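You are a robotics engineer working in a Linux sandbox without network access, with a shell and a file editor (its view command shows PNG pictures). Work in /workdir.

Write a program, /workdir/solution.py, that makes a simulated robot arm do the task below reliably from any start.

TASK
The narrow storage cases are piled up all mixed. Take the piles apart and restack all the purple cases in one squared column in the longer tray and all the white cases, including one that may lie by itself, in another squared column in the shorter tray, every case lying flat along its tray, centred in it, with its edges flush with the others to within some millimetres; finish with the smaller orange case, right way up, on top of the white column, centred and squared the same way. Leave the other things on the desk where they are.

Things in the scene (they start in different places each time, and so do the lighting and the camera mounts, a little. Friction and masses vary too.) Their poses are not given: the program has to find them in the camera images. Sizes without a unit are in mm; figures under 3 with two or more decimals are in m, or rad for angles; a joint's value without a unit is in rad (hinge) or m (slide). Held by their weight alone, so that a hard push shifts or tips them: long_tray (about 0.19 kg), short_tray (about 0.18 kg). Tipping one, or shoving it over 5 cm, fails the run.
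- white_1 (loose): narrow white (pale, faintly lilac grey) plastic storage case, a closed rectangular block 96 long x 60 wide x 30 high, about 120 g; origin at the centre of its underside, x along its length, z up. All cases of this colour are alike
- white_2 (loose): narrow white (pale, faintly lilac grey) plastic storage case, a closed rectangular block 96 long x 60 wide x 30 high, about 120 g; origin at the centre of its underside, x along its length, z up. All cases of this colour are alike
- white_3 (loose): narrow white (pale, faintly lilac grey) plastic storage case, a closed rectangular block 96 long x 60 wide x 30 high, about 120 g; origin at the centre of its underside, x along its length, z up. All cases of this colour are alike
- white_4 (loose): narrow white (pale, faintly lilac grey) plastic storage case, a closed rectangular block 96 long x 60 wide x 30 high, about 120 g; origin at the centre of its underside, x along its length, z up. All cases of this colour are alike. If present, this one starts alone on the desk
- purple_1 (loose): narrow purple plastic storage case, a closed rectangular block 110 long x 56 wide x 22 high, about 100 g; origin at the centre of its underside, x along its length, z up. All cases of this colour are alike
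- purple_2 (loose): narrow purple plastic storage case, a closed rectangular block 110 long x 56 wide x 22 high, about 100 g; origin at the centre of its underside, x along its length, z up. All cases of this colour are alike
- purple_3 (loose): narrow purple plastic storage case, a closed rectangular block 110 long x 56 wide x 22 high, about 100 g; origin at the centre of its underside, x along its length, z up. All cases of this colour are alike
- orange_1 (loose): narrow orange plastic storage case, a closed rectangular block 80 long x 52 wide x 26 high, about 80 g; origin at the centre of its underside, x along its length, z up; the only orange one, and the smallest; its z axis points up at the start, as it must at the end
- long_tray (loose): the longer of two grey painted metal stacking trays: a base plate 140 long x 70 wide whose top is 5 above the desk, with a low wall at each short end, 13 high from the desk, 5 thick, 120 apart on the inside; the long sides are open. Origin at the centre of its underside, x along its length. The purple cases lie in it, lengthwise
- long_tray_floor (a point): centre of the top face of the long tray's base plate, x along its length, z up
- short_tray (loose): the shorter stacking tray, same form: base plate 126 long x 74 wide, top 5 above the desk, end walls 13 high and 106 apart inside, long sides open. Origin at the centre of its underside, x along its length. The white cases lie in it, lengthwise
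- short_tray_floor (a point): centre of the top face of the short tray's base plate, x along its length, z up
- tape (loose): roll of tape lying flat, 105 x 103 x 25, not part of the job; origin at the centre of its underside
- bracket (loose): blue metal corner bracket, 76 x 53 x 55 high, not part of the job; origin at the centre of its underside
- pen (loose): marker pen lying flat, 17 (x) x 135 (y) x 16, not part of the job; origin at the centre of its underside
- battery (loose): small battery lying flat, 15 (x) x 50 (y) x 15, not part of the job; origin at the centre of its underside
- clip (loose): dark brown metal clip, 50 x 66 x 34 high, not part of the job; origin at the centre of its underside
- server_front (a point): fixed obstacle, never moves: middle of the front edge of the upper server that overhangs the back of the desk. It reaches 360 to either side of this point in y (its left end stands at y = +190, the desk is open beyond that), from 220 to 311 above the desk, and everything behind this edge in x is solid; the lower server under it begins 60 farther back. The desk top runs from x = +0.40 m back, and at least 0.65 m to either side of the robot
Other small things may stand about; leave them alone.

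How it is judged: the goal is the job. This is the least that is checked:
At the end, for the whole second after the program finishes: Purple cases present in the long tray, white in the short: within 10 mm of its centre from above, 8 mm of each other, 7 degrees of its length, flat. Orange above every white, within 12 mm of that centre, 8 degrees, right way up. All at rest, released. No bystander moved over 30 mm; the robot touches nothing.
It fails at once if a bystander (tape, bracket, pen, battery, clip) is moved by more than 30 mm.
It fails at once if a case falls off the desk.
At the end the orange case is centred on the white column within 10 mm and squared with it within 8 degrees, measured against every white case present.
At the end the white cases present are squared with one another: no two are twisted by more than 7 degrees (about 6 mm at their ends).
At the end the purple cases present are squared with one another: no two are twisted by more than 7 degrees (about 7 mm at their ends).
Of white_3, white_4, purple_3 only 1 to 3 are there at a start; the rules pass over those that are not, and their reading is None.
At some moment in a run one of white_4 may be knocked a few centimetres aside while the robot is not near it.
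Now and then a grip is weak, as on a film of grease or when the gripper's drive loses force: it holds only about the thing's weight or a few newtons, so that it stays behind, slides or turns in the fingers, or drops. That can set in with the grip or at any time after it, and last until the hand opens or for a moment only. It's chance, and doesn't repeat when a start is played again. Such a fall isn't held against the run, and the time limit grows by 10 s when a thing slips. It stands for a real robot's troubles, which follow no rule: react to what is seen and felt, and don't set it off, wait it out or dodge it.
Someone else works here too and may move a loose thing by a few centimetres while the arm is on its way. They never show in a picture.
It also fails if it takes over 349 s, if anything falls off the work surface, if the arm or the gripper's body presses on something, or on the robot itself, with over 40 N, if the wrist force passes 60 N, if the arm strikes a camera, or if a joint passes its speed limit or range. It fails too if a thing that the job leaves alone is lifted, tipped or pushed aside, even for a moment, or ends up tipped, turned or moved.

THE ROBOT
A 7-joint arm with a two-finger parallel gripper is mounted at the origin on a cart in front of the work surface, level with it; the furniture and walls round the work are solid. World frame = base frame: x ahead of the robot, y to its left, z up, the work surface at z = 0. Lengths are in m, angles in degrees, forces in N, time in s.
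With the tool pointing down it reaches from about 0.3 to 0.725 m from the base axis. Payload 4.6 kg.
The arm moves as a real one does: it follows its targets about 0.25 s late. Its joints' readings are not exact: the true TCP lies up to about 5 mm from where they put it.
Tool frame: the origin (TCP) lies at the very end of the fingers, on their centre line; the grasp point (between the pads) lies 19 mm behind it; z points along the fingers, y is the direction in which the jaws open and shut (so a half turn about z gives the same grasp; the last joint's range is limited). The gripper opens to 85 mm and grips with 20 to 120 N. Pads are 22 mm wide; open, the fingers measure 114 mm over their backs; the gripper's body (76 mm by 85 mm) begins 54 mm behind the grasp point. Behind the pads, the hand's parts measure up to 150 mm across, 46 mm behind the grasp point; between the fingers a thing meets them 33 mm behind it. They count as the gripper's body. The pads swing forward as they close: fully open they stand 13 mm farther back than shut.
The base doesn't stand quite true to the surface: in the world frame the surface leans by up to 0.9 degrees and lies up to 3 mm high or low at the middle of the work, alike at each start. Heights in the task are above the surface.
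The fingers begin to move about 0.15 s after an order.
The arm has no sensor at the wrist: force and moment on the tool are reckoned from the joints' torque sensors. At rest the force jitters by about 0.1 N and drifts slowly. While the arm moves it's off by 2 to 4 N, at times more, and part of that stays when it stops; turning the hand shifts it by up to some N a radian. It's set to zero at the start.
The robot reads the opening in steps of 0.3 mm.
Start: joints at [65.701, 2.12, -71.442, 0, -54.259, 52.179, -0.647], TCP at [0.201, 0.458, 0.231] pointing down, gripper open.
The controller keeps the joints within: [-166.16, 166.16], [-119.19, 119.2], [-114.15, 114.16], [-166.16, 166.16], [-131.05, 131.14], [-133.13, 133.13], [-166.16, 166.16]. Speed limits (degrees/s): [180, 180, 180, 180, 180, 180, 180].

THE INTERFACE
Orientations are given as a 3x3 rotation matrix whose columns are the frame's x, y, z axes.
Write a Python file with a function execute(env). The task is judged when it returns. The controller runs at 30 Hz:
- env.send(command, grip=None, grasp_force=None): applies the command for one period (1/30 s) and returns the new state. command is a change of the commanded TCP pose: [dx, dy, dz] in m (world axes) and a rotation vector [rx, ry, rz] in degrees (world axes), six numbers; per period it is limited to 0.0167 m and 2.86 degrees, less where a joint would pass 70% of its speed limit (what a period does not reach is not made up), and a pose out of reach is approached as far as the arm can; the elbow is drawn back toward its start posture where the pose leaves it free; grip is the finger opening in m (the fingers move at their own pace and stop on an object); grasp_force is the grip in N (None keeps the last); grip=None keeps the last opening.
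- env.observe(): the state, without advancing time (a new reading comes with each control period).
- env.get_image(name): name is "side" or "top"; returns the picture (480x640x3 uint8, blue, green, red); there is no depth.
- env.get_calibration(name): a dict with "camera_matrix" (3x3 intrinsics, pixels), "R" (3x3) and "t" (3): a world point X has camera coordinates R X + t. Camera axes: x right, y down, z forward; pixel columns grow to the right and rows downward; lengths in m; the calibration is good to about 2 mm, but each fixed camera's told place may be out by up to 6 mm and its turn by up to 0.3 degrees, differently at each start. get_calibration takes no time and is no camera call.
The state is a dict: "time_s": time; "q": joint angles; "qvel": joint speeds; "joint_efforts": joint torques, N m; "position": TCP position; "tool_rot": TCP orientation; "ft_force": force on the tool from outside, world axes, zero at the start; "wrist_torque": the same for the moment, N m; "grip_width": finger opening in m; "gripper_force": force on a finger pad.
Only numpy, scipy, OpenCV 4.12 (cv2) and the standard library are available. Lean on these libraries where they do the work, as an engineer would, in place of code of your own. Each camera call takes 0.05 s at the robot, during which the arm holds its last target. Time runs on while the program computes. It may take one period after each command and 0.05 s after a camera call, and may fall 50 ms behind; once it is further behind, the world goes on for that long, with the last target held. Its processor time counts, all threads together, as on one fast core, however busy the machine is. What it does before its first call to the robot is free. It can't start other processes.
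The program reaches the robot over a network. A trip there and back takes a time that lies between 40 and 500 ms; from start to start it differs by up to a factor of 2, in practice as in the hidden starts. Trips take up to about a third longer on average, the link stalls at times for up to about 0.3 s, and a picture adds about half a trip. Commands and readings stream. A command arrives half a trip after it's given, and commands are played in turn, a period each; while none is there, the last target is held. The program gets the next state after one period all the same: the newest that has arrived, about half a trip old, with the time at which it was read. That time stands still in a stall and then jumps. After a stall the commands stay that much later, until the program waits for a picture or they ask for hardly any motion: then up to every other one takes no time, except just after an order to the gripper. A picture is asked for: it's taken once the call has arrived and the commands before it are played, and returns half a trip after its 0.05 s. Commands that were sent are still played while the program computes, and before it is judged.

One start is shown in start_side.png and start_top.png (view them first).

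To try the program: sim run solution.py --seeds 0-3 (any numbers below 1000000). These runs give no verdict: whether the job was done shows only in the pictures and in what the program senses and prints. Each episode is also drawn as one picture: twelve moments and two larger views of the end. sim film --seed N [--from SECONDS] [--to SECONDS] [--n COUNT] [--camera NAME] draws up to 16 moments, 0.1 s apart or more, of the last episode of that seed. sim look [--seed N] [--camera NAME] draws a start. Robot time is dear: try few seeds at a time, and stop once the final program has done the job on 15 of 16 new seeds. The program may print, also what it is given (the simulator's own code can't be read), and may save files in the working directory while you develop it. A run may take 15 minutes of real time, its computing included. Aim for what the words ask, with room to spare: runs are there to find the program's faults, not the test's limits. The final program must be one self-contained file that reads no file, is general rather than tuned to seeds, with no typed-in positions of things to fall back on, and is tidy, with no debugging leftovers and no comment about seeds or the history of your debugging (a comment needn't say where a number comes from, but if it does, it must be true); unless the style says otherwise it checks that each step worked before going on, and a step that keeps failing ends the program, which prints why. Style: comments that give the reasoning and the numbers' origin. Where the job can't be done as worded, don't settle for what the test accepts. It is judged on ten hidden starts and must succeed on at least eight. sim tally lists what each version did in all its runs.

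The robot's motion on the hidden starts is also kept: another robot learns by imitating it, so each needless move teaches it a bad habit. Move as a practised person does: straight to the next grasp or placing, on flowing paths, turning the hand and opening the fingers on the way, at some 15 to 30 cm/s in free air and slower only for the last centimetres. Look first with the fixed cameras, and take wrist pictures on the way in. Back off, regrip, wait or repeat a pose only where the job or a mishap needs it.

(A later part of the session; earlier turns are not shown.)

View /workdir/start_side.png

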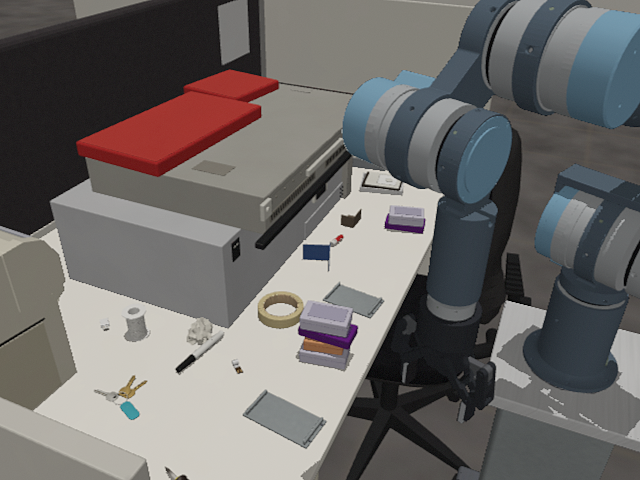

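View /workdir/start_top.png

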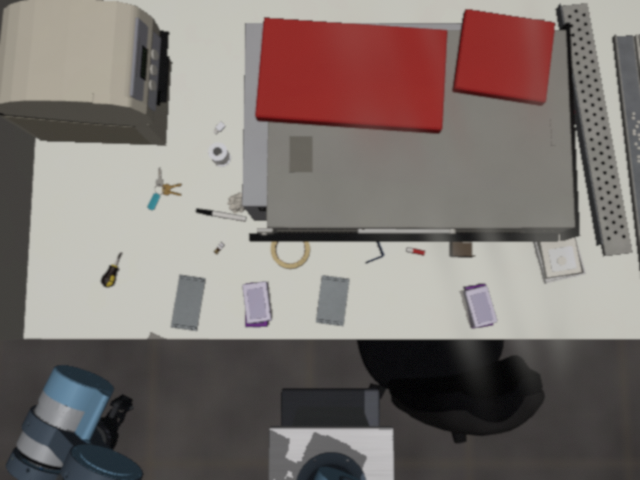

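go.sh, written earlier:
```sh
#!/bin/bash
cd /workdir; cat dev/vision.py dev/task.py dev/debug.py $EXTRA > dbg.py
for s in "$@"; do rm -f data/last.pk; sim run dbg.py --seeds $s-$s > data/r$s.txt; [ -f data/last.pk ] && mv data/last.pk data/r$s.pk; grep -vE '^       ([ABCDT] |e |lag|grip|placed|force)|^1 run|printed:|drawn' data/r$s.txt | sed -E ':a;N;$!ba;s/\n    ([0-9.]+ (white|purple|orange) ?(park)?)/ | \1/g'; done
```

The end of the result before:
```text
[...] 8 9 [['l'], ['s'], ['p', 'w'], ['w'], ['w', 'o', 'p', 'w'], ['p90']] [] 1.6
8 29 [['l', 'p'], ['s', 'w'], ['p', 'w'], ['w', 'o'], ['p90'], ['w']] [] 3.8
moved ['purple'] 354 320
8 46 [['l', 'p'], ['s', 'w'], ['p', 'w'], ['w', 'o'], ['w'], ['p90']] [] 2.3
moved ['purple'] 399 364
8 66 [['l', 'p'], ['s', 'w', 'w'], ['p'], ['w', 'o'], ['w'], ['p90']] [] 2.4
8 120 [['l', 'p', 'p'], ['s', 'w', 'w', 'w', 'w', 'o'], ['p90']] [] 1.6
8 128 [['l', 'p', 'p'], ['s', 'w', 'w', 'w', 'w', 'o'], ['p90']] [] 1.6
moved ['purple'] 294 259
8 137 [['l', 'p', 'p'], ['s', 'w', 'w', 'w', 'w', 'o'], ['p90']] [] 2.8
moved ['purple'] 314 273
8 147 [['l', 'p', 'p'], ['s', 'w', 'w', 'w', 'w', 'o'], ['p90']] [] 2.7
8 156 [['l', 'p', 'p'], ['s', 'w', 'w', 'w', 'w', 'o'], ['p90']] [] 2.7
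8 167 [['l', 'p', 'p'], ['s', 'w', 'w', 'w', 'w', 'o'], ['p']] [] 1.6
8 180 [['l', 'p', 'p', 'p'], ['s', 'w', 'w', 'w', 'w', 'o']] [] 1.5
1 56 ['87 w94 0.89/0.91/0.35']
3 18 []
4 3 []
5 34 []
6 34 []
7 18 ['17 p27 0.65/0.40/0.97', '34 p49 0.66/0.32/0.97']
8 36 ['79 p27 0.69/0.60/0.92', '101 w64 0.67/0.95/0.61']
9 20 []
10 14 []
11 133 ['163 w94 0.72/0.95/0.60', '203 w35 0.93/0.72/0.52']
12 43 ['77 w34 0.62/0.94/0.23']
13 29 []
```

```bash
cd /workdir; cat dev/vision.py
```

```bash
cd /workdir; cat dev/task.py | head -420
```

```bash
cd /workdir; cat dev/task.py | tail -n +421; cat dev/go.sh dev/debug.py dev/drop.py
```

```text
import contextlib
import itertools
from dataclasses import dataclass
from functools import lru_cache

import cv2
import numpy as np
from scipy.linalg import block_diag
from scipy.ndimage import gaussian_filter1d, maximum_filter
from scipy.spatial import ConvexHull
from scipy.spatial.transform import Rotation

cv2.setNumThreads(1)    # all threads' time is charged, so more of them gain nothing

# ---------------------------------------------------------------- the things

# Length, width, height, from the task. A tray is modelled by its base plate.
SIZE = {"white": (0.096, 0.060, 0.030), "purple": (0.110, 0.056, 0.022),
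        "orange": (0.080, 0.052, 0.026),
        "long tray": (0.140, 0.070, 0.005), "short tray": (0.126, 0.074, 0.005)}
CASES = ("white", "purple", "orange")
TRAY_FOR = {"white": "short tray", "orange": "short tray", "purple": "long tray"}
EDGE_RADIUS = 0.003     # the cases' edges are rounded; read off enlarged pictures
LABEL = (0.74, 0.66)    # the darker label's share of a lid's length and width, likewise

# The stretch of desk that is searched: from its front edge (task) to the foot of the
# lower server, and as far sideways as the hand reaches there.
DESK_X, DESK_Y = (0.40, 0.66), (-0.54, 0.54)
TALLEST = 0.16          # tray, four white cases and the orange one make 151 mm
LEVEL = np.radians(3)   # a smaller slant cannot be told from none in the pictures
NUDGE = 0.06            # someone may move a thing "a few centimetres"

# All geometry is done in the desk frame: the base frame, leaned and lowered so that the
# desk top is z = 0. The lean is alike at each start; it was measured by touching the desk.
DESK_LEAN = Rotation.from_rotvec([0.0087, -0.007, 0.0]).as_matrix()
DESK_ORIGIN = np.array([0.0, 0.0, -0.0092])

# Slope per pixel, as a share of the desk's brightness, at which an edge counts by half:
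# about twice each camera's noise. The top camera is blurred, which smooths both.
FAINT_EDGE = {"side": 0.014, "top": 0.008}

UP = np.array([0.0, 0.0, 1.0])
CORNERS = np.array(list(itertools.product((-0.5, 0.5), repeat=3)))


def spin(angle):
    """Rotation about the vertical."""
    c, s = np.cos(angle), np.sin(angle)
    return np.array([[c, -s, 0.0], [s, c, 0.0], [0.0, 0.0, 1.0]])


def rotation(vector):
    return Rotation.from_rotvec(vector).as_matrix()


def half_turn(angle):
    """An angle folded into +-90 degrees: boxes and grasps repeat every half turn."""
    return (angle + np.pi / 2) % np.pi - np.pi / 2


def ramp(x, low, high):
    return np.clip((x - low) / (high - low), 0.0, 1.0)


@dataclass(eq=False)
class Box:
    """A case, a tray or a part of the hand: its centre and its axes in the desk frame."""
    kind: str
    centre: np.ndarray
    axes: np.ndarray
    size: tuple = None

    def __post_init__(self):
        self.size = self.size or SIZE[self.kind]

    @property
    def corners(self):
        return self.centre + (CORNERS * self.size) @ self.axes.T

    def extent(self, direction):
        """Half the box's size along a direction."""
        return np.abs(direction @ self.axes) @ self.size / 2

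    @property
    def top(self):
        return self.centre[2] + self.extent(UP)

    @property
    def bottom(self):
        return self.centre[2] - self.extent(UP)

    @property
    def yaw(self):
        return half_turn(np.arctan2(self.axes[1, 0], self.axes[0, 0]))

    @property
    def tilt(self):
        return np.arccos(min(abs(self.axes[2, 2]), 1.0))

    @property
    def slant(self):
        """How far the box is from standing on any one of its faces."""
        return np.arccos(min(abs(self.axes[2]).max(), 1.0))

    def moved(self, shift=(0, 0, 0), turn=np.eye(3), pivot=None):
        pivot = self.centre if pivot is None else pivot
        return Box(self.kind, pivot + turn @ (self.centre - pivot) + shift,
                   turn @ self.axes, self.size)

    def take_pose(self, other):
        self.centre, self.axes = other.centre, other.axes

    def overlap(self, other):
        """The share of the smaller footprint that the two boxes have in common."""
        a, b = (cv2.convexHull(np.float32(1000 * box.corners[:, :2])) for box in (self, other))
        return cv2.intersectConvexConvex(a, b)[0] / min(cv2.contourArea(a), cv2.contourArea(b))

    def gap(self, other):
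        """A lower bound on the distance to another box (separating axes); negative if they meet."""
        mine, its = self.axes.T, other.axes.T
        crossed = np.cross(mine[:, None], its).reshape(9, 3)
        lengths = np.linalg.norm(crossed, axis=1)
        axes = np.r_[mine, its, crossed[lengths > 0.01] / lengths[lengths > 0.01, None]]
        return np.max(abs(axes @ (other.centre - self.centre)) - self.extent(axes) - other.extent(axes))

    def hides(self, other, eye):
        """Whether this box is the nearer one where the two overlap in a view from above."""
        if self.bottom > other.top - 0.004:
            return True
        if other.bottom > self.top - 0.004:
            return False
        return np.linalg.norm(self.centre - eye) < np.linalg.norm(other.centre - eye)


def joints(box, scene):
    """The heights at which a case meets its like. Such a joint hardly shows, and a fit that
    expected it would lock on to the seam of a lid instead."""
    return [(box.centre[2] + other.centre[2]) / 2 for other in scene if other.kind == box.kind
            and abs(abs(box.centre[2] - other.centre[2]) - box.size[2]) < 0.004
            and np.linalg.norm((box.centre - other.centre)[:2]) < 0.012]


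def flat_box(kind, x, y, bottom, yaw):
    return Box(kind, np.array([x, y, bottom + SIZE[kind][2] / 2]), spin(yaw))


@lru_cache(maxsize=None)
def edge_samples(kind):
    """Points every 4 mm along a box's edges and its label, in the box's own frame.

    Each row holds the point (on the axis of the edge's rounding), the edge's direction
    and the normals of the two faces that meet there.
    """
    half, unit = np.array(SIZE[kind]) / 2, np.eye(3)
    core = half - (EDGE_RADIUS if kind in CASES else 0.0)
    rows = []

    def add(middle, axis, reach, first, second):
        for s in np.linspace(-reach, reach, int(reach / 0.002) + 2)[1:-1]:
            rows.append((middle + s * unit[axis], unit[axis], first, second))

    for axis in range(3):
        i, j = (axis + 1) % 3, (axis + 2) % 3
        for a, b in itertools.product((-1, 1), repeat=2):
            add((a * unit[i] + b * unit[j]) * core, axis, core[axis], a * unit[i], b * unit[j])
    if kind in CASES:
        label = half[:2] * LABEL
        for axis, sign in itertools.product((0, 1), (-1, 1)):
            add(sign * label[1 - axis] * unit[1 - axis] + core[2] * UP, axis, label[axis], UP, UP)
    return np.array(rows).transpose(1, 0, 2)


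# ---------------------------------------------------------------- pictures

class Camera:
    """A fixed camera in the desk frame; pixels count from the corner of the desk's window."""

    def __init__(self, name, calibration):
        self.name, self.tray_tint = name, None
        self.matrix = np.array(calibration["camera_matrix"], float)
        turn, shift = np.array(calibration["R"]), np.array(calibration["t"])
        self.axes = DESK_LEAN.T @ turn.T
        self.centre = DESK_LEAN.T @ (-turn.T @ shift - DESK_ORIGIN)
        self.told = Box("camera", self.centre, self.axes, (0, 0, 0))
        space = itertools.product((DESK_X[0] - 0.04, DESK_X[1]), DESK_Y, (0.0, TALLEST + 0.04))
        pixels = self.project(np.array(list(space)))
        low = np.maximum(pixels.min(0), 0).astype(int)
        high = pixels.max(0).astype(int)
        self.window = np.s_[low[1]:high[1], low[0]:high[0]]
        self.matrix[:2, 2] -= low

    def project(self, points):
        rays = (points - self.centre) @ self.axes @ self.matrix.T
        return rays[..., :2] / rays[..., 2:]

    def unproject(self, pixel, height):
        ray = self.axes @ np.linalg.solve(self.matrix, [*pixel, 1.0])
        return self.centre + ray * (height - self.centre[2]) / ray[2]

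    def edges(self, box, joints=(), creases=True):
        """The box's edges that face this camera: points, pixels, pixel normals, weights.

        Edges at the heights in `joints` are left out.
        """
        core, along, first, second = edge_samples(box.kind) @ box.axes.T
        sight = self.centre - box.centre - core
        faces = ((first * sight).sum(1) > 0).astype(int) + ((second * sight).sum(1) > 0)
        # A tray's only clear edges are its outline; its creases lie within two pixels of it.
        keep = faces > 0 if creases and box.kind in CASES else faces == 1
        for height in joints:
            keep &= abs(box.centre[2] + core[:, 2] - height) > 0.004
        core, along, sight, outline = core[keep], along[keep], sight[keep], faces[keep] == 1
        out = (first + second)[keep]
        # On the outline the sight line grazes the rounding; a crease shows at its middle.
        grazing = np.cross(along, sight)
        grazing *= np.sign((grazing * out).sum(1))[:, None]
        out = np.where(outline[:, None], grazing, out)
        radius = EDGE_RADIUS if box.kind in CASES else 0.0
        points = box.centre + core + radius * out / np.linalg.norm(out, axis=1)[:, None]
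        pixels = self.project(points)
        step = self.project(points + 0.004 * along) - pixels
        length = np.linalg.norm(step, axis=1) + 1e-9
        normals = step[:, ::-1] * (1, -1) / length[:, None]
        return points, pixels, normals, length * np.where(outline, 1.0, 0.5)


def sample(image, pixels, mode=cv2.INTER_LINEAR):
    return cv2.remap(image, np.float32(pixels), None, mode)


class View:
    """One picture, turned into evidence for edges and for each kind's colour."""

    def __init__(self, camera, image, hand=()):
        self.camera, self.hand = camera, list(hand)
        image = np.float32(image[camera.window])
        self.shape = image.shape[:2]

        # Most of the strip is bare desk, which gives the light's colour and strength.
        grid = np.mgrid[DESK_X[0] + 0.01:DESK_X[1] - 0.08:0.02, -0.45:0.45:0.02, 0:1]
        desk = sample(image, camera.project(grid.reshape(3, 1, -1).transpose(1, 2, 0)))[0]
        desk = np.median(desk[desk[:, 1] >= np.median(desk[:, 1])], axis=0)
        blue, green, red = (plane / level for plane, level in zip(cv2.split(image), desk))

        # Edges. Colour counts for more than brightness, as shadows have next to none.
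        xx = xy = yy = 0.0
        for plane in (green, 2.5 * (blue - green), 2.5 * (red - green)):
            gx, gy = (cv2.Sobel(plane, -1, *order, scale=1 / 8) for order in ((1, 0), (0, 1)))
            xx, xy, yy = xx + gx * gx, xy + gx * gy, yy + gy * gy
        self.gradient = cv2.merge([xx, xy, yy])
        # Doubled-angle form, levelled off at a few times the pixel noise, so that a faint
        # white-on-white edge counts nearly as much as a purple one.
        level = xx + yy + FAINT_EDGE[camera.name] ** 2
        self.direction = [(xx - yy) / level, 2 * xy / level]

        # Colours, as log ratios to green, which shade leaves alone. In sample pictures the
        # two ratios added up to under 0.05 on desk and trays and to 0.07-0.2 on white cases.
        blue, green, red = (cv2.GaussianBlur(p, (3, 3), 0.6) + 0.05 for p in (blue, green, red))
        u, v = cv2.log(blue / green), cv2.log(red / green)
        purple = ramp(u + v, 0.15, 0.24) * ramp(np.minimum(u, v), 0.0, 0.05) * ramp(blue, 0.14, 0.2)
        orange = ramp(v - u, 0.2, 0.33) * ramp(v, 0.08, 0.16) * ramp(red, 0.28, 0.38)
        plain = ramp(u + v, 0.24, 0.15) * ramp(abs(u - v), 0.33, 0.2) * ramp(green, 0.2, 0.28)
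        lilac = 0.8 * u + 1.2 * v    # leans to red, because the trays lean to blue
        white = plain * ramp(lilac, 0.025, 0.06)
        grey = plain * ramp(lilac, 0.09, 0.05) * ramp(green, 0.97, 0.87)
        # Once its tint is known, a tray can be told from a shadow, which was 0.07-0.11 less blue.
        self.tint = u - v
        if camera.tray_tint is not None:
            grey *= ramp(self.tint - camera.tray_tint, -0.06, -0.03)
        self.colour = {"purple": purple, "orange": orange, "white": white,
                       "long tray": grey, "short tray": grey}
        # In strong light a white lid looks just like the desk: that says little against it.
        self.glare = ramp(green, 0.97, 1.02)
        self.stacked = {}

    def evidence(self, kind):
        """For each pixel, from -1 (not this kind's colour) to +1."""
        colour = self.colour[kind]
        return colour - (1 - colour) * (1 - 0.8 * self.glare if kind == "white" else 1)

    def silhouette(self, boxes, grow=0):
        mask = np.zeros(self.shape, np.uint8)
        for box in boxes:
            paint(mask, self.camera.project(box.corners), 1)
        return cv2.dilate(mask, None, iterations=grow) if grow else mask

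    def cover(self, box, scene):
        """The pixels in which the hand or another thing would hide the box."""
        return self.silhouette([other for other in (*scene, *self.hand) if other is not box
                                and other.hides(box, self.camera.centre)])

    def visible_edges(self, box, cover, joints=(), creases=True):
        edges = self.camera.edges(box, joints, creases)
        shown = sample(1 - cover, edges[1][None], cv2.INTER_NEAREST)[0] > 0
        return [part[shown] for part in edges]

    def agreement(self, box, scene):
        """How well the picture bears a box out: (share visible, colour, edges), each 0 to 1."""
        cover, whole = self.cover(box, scene), self.silhouette([box])
        # Where like cases overlap, neither colour nor outline tells which of them is there.
        shared = cover | self.silhouette([other for other in scene if other.kind == box.kind
                                          and other is not box], grow=1)
        shown, own = whole > cover, whole > shared
        if not shown.any():
            return 0.0, 0.0, 0.0
        colour = self.colour[box.kind][own if own.sum() > 0.15 * whole.sum() else shown].mean()
        # Only the outline is sure to show: creases vanish in the hand's shadow.
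        _, pixels, normals, weights = self.visible_edges(box, shared, creases=False)
        edges = 1.0
        if len(pixels) > 8:
            seen = np.stack([sample(plane, pixels[None])[0] for plane in self.direction], 1)
            edges = np.average((seen * doubled(normals)).sum(1), weights=weights)
        return shown.sum() / whole.sum(), colour, edges

    def template(self, box, moving=(), joints=()):
        """What the box should look like, and the pixel at which that patch begins."""
        corners = self.camera.project(box.corners)
        low = np.floor(corners.min(0)).astype(int) - 1
        width, height = np.ceil(corners.max(0)).astype(int) + 2 - low
        template = np.zeros((height, width, 3), np.float32)
        # Weighted so that the box's area and its edges count about the same.
        paint(template, corners - low, (0, 0, 0.15))
< truncated lines 323-447 >
...    normal, pull = stiffness.copy(), -stiffness @ drift
        for (box, view), cover in covers.items():
            points, gains, errors, weights = view.edge_errors(box, cover, joints(box, scene), reach)
            jacobian = np.zeros((len(points), len(parts), 6))
            for part, sign in [(box, 1)] + [(view.camera, -1)] * cameras:
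                jacobian[:, parts.index(part)] = sign * np.c_[gains, np.cross(points - part.centre, gains)]
            jacobian = jacobian.reshape(len(points), 6 * len(parts))
            # The errors along an edge are alike, so a pixel of it is trusted to 1.4 pixels only.
            normal += 0.5 * (jacobian.T * weights) @ jacobian
            pull += 0.5 * (jacobian.T * weights) @ errors
        for part, step in zip(parts, np.linalg.solve(normal, pull).reshape(-1, 6)):
            part.centre, part.axes = part.centre + step[:3], rotation(step[3:]) @ part.axes


# Flat, leaning or lying on either long side, leaning lengthwise, and on end.
STANCES = [rotation(np.radians([roll, pitch, 0])) for roll, pitch in
           ((0, 0), (45, 0), (-45, 0), (90, 0), (-90, 0), (0, 30), (0, -30), (0, 90))]


def proposals(view, kind, axes, count):
    """The likeliest places for a box in the top picture, as (score, pixel, axes)."""
    camera = view.camera
    height = 0.06 if kind in CASES else 0.005    # a pile's height changes the scale by 4 % at most
    box = Box(kind, np.array([*camera.centre[:2], height]), axes)
    box = box.moved(-box.extent(UP) * UP)
    middle = camera.project(box.centre)
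    features = cv2.pyrDown(view.features(box, []))    # half size is enough for a first guess
    angles = np.radians(np.arange(-90, 90, 7.5))
    scores = []
    for angle in angles:
        template, low = view.template(box.moved(turn=spin(angle)))
        anchor = tuple(np.rint((middle - low) / 2).astype(int))
        scores.append(sum(cv2.filter2D(plane, -1, kernel, anchor=anchor, borderType=cv2.BORDER_CONSTANT)
                          for plane, kernel in zip(cv2.split(features), cv2.split(4 * cv2.pyrDown(template)))))
    best, turn = np.max(scores, 0), np.argmax(scores, 0)
    found = []
    for row, column in np.argwhere(best == maximum_filter(best, 11)):
        pixel = (2 * column, 2 * row)
        x, y, _ = camera.unproject(pixel, height)
        if DESK_X[0] < x < DESK_X[1] and DESK_Y[0] < y < DESK_Y[1]:
            found.append((best[row, column], pixel, spin(angles[turn[row, column]]) @ axes))
    return sorted(found, key=lambda entry: -entry[0])[:count]


class Trouble(Exception):
    """The job cannot go on; the message says why."""


class Scene:
    """Where the trays and cases are believed to be."""

    def __init__(self):
        self.things = []
        self.missing = []    # cases known to exist, at the poses where they were last

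    @property
    def cases(self):
        return [box for box in self.things if box.kind in CASES]

    @property
    def trays(self):
        return [box for box in self.things if box.kind not in CASES]

    def tray(self, kind):
        return next(box for box in self.things if box.kind == TRAY_FOR[kind])

    def under(self, box):
        """Everything beneath the box, from the desk up."""
        return sorted((other for other in self.things if other.centre[2] < box.centre[2] - 0.008
                       and box.overlap(other) > 0.2), key=lambda other: other.centre[2])

    def over(self, box):
        """Everything above the box, from the lowest up."""
        return sorted((other for other in self.things if other.centre[2] > box.centre[2] + 0.008
                       and box.overlap(other) > 0.2), key=lambda other: other.centre[2])

    def floor(self, box):
        return max((other.top for other in self.under(box)), default=0.0)

    def clashes(self, box):
        """Whether the box would share its space with a known case."""
        return any(abs(box.centre[2] - other.centre[2]) < 0.016 and box.overlap(other) > 0.3
                   for other in self.cases if other is not box)

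    def find_trays(self, top, side):
        """Find both trays, and through them bring the two cameras into agreement."""
        options = [[(score, Box(kind, top.camera.unproject(pixel, 0.0025), axes))
                    for score, pixel, axes in proposals(top, kind, np.eye(3), 3)]
                   for kind in ("long tray", "short tray")]
        options = [[search([box], [top], [], 0.008, 5)[:2] for _, box in kind] for kind in options]
        pairs = [(a + b, first + second) for (a, first), (b, second) in itertools.product(*options)
                 if first[0].overlap(second[0]) < 0.1]
        if not pairs:
            raise Trouble("the two trays are not to be seen")
        self.things = max(pairs, key=lambda pair: pair[0])[1]
        refine(self.things, [top], self.things)
        if min(top.agreement(tray, [])[2] for tray in self.things) < 0.5:
            raise Trouble("the two trays are not to be seen")
        # The side camera looks along the desk at 30 degrees, so its error can reach 20 mm there.
        seen = search(self.things, [side], [], 0.024, 0)[1]
        side.camera.centre = side.camera.centre + self.things[0].centre - seen[0].centre
        refine(self.things, [top, side], self.things, cameras=True)

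    def find_cases(self, top, side, fallen=False):
        """Add the cases that both pictures show, top ones first and then what they lie on.

        `fallen` limits the search to missing cases, which may have landed in any stance.
        """
        kinds = {box.kind for box in self.missing} if fallen else CASES
        leads = [(kind, pixel, axes) for kind in kinds for stance in (STANCES if fallen else STANCES[:1])
                 for score, pixel, axes in proposals(top, kind, stance, 6) if score > 0]
        # One that is now partly covered makes no proposal, but may still be where it was.
        leads += [(box.kind, top.camera.project(box.centre), box.axes) for box in self.missing]
        while leads:
            found = sorted((fit for lead in leads for fit in self.follow(*lead, top, side)),
                           key=lambda fit: -fit[0])
            if fallen:
                found = sorted((fit for _, case in found[:4] for fit in self.settle(case, [top, side])),
                               key=lambda fit: -fit[0])
            for _, case in found:
                _, colour, edges = side.agreement(case, self.things)
                if (colour > 0.45 and edges > 0.6 and top.agreement(case, self.things)[2] > 0.2
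                        and case.bottom > -0.008 and not self.clashes(case)
                        and self.add_pile(case, top, side, fallen)):
                    break
            else:
                return
            leads = [lead for lead in leads
                     if np.linalg.norm(lead[1] - top.camera.project(case.centre)) > 6
                     and (not fallen or any(box.kind == lead[0] for box in self.missing))]

    def follow(self, kind, pixel, axes, top, side):
        """Climb the top camera's sight line; yield (score, case) where the side one sees its colour."""
        unexplained = side.colour[kind] * (1 - side.silhouette(
            [box for box in self.things if box.kind == kind], grow=1))
        for height in np.arange(0.02, TALLEST, 0.025):
            guess = Box(kind, top.camera.unproject(pixel, height), axes)
            if not sample(unexplained, side.camera.project(
                    (guess.centre + 0.6 * (guess.corners - guess.centre))[None])).any():
                continue
            area = side.silhouette([guess]) > side.cover(guess, self.things)
            if area.any() and side.colour[kind][area].mean() > 0.35 and unexplained[area].mean() > 0.12:
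                score, (case,), _ = search([guess], [top, side], self.things, 0.008, 5, rise=0.014)
                yield score, case

    def settle(self, case, views):
        """Yield (score, case) for the ways in which a case found about here could be at rest."""
        # On one of its faces. That is much the commoner way, so it gets a head start.
        k = np.argmax(abs(case.axes[2]))
        normal = case.axes[:, k] * np.sign(case.axes[2, k])
        fit = case.moved(turn=Rotation.align_vectors(UP, normal)[0].as_matrix())
        fit = search([fit], views, self.things, 0.008, 5, rise=0.008)[1][0]
        if abs(fit.bottom - self.floor(fit)) < 0.011:
            fit = fit.moved((self.floor(fit) - fit.bottom) * UP)
        refine([fit], views, self.things)
        yield search([fit], views, self.things, 0, 0)[0] + 20, fit
        # At a slant, for which it must have something to lean on.
        for roll in (0, 20, -20):
            fit = case.moved(turn=rotation(case.axes[:, 0] * np.radians(roll)))
            fit = search([fit], views, self.things, 0.006, 5, rise=0.006)[1][0]
            for _ in range(2):
                refine([fit], views, self.things, FREE)
            if fit.slant > LEVEL and -0.008 < min(fit.gap(box) for box in self.things) < 0.004:
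                yield search([fit], views, self.things, 0, 0)[0], fit

    def add(self, case):
        self.things.append(case)
        alike = [box for box in self.missing if box.kind == case.kind]
        if alike:
            self.missing.remove(min(alike, key=lambda box: np.linalg.norm(box.centre - case.centre)))

    def next_layer(self, case, side):
        """A guess at the case that this one lies on."""
        for box in self.missing:
            if abs(box.top - case.bottom) < 0.006 and box.overlap(case) > 0.3:
                return box.moved((case.bottom - box.top) * UP)
        # The band that shows just below a case belongs to the next one, whatever its size.
        band = Box(case.kind, np.array([*case.centre[:2], case.bottom - 0.005]), spin(case.yaw),
                   (0.07, 0.05, 0.01))
        shown = side.silhouette([band], grow=1) > side.silhouette(
            [box for box in self.things if box.hides(band, side.camera.centre)], grow=1)
        kind = max(CASES, key=lambda kind: side.colour[kind][shown].sum())
        return flat_box(kind, *case.centre[:2], case.bottom - SIZE[kind][2], case.yaw)

    def add_pile(self, case, top, side, fallen):
        """Add a case and those that fill the gap under it, unless the picture says otherwise."""
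        pile, views = [case], [top, side]
        before = list(self.things), list(self.missing)
        self.add(case)
        if case.slant > LEVEL:
            return True
        # Half the thinnest case's height tells a gap from an error in height.
        while pile[-1].bottom - self.floor(pile[-1]) > 0.011:
            guess = self.next_layer(pile[-1], side)
            if fallen and not any(box.kind == guess.kind for box in self.missing):
                break
            # Under its like a case hardly shows, so it takes strong evidence to set it off centre.
            pile += search([guess], views, self.things, 0.014, 35,
                           toll=4000 if guess.kind == pile[-1].kind else 300)[1]
            self.add(pile[-1])
        drop = self.floor(pile[-1]) - pile[-1].bottom
        for box in pile:
            box.take_pose(box.moved(drop * UP))
        for box in pile:
            if box is case or not joints(box, self.things):
                box.take_pose(search([box], views, self.things, 0.01, 5)[1][0])
                refine([box], views, self.things)
        if abs(drop) < 0.011 and all(shown < 0.2 or colour > 0.4 for shown, colour, _ in
                                     (side.agreement(box, self.things) for box in pile)):
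            return True
        self.things, self.missing = before
        return False

    def first_look(self, top, side):
        self.find_trays(top, side)
        self.find_cases(top, side)
        refine(self.things, [top, side], self.things, cameras=True)
        for view in (top, side):
            trays = view.silhouette(self.trays) > view.silhouette(self.cases)
            view.camera.tray_tint = np.median(view.tint[trays])

    def piles(self):
        return [[box, *self.over(box)] for box in self.things if not self.under(box)]

    def confirmed(self, box, view):
        """False if the picture shows enough of the box's place to tell that it is not there."""
        shown, colour, edges = view.agreement(box, self.things)
        return shown < 0.25 or colour > 0.4 and (edges > 0.5 or bool(self.over(box)))

    def track(self, views, watched=()):
        """Follow piles that have been moved: the watched ones always, others if they look wrong."""
        for pile in self.piles():
            if (not any(box in watched for box in pile)
                    and all(self.confirmed(box, views[-1]) for box in pile)):
                continue
            # The whole pile may have moved, or the part from some case upward. It takes
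            # both cameras to tell if just one case in the middle has.
            parts = [pile[k:] for k in range(len(pile))] + [[box] for box in pile[:-1] if views[1:]]
            fits = [(search(part, views, self.things, NUDGE, 20, toll=500), part) for part in parts]
            (score, poses, stay), part = max(fits, key=lambda fit: fit[0][0] - fit[0][2])
            # A case cannot have moved farther than its support reaches: then it has fallen.
            supported = all(np.all(abs((poses[0].centre - box.centre) @ box.axes)[:2]
                                   < np.array(box.size[:2]) / 2) for box in self.under(part[0])[-1:])
            # On sample pictures chance fits gained 10 at most, and 20 mm moves mostly over 50.
            if supported and score > 40 and score - stay > 25:
                for box, pose in zip(part, poses):
                    box.take_pose(pose)
                refine(part, views, self.things)
                print("moved", [b.kind for b in part], round(score), round(stay))  # DEBUG

    def sharpen(self, case, views, freedom=LYING, turn=10):
        """Refit an uncovered case, whose pose may date from when it was buried."""
        if not joints(case, self.things):
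            case.take_pose(search([case], views, self.things, 0.016, turn)[1][0])
        refine([case], views, self.things, freedom)

    def lose(self, case):
        """Take a case off the map, to be looked for."""
        self.things.remove(case)
        self.missing.append(case.moved())

    def look_again(self, top, side, afresh):
        """Keep what both pictures bear out, or no case at all if `afresh`, and find the rest."""
        if not self.missing:
            self.track([top, side], self.things)
        for case in [case for case in self.cases
                     if afresh or case.slant > LEVEL or not self.confirmed(case, side)]:
            if case in self.things:
                for box in [case, *self.over(case)]:
                    self.lose(box)
        self.find_cases(top, side, fallen=True)
        self.track([top, side])
        if not self.missing:
            self.find_cases(top, side)
```

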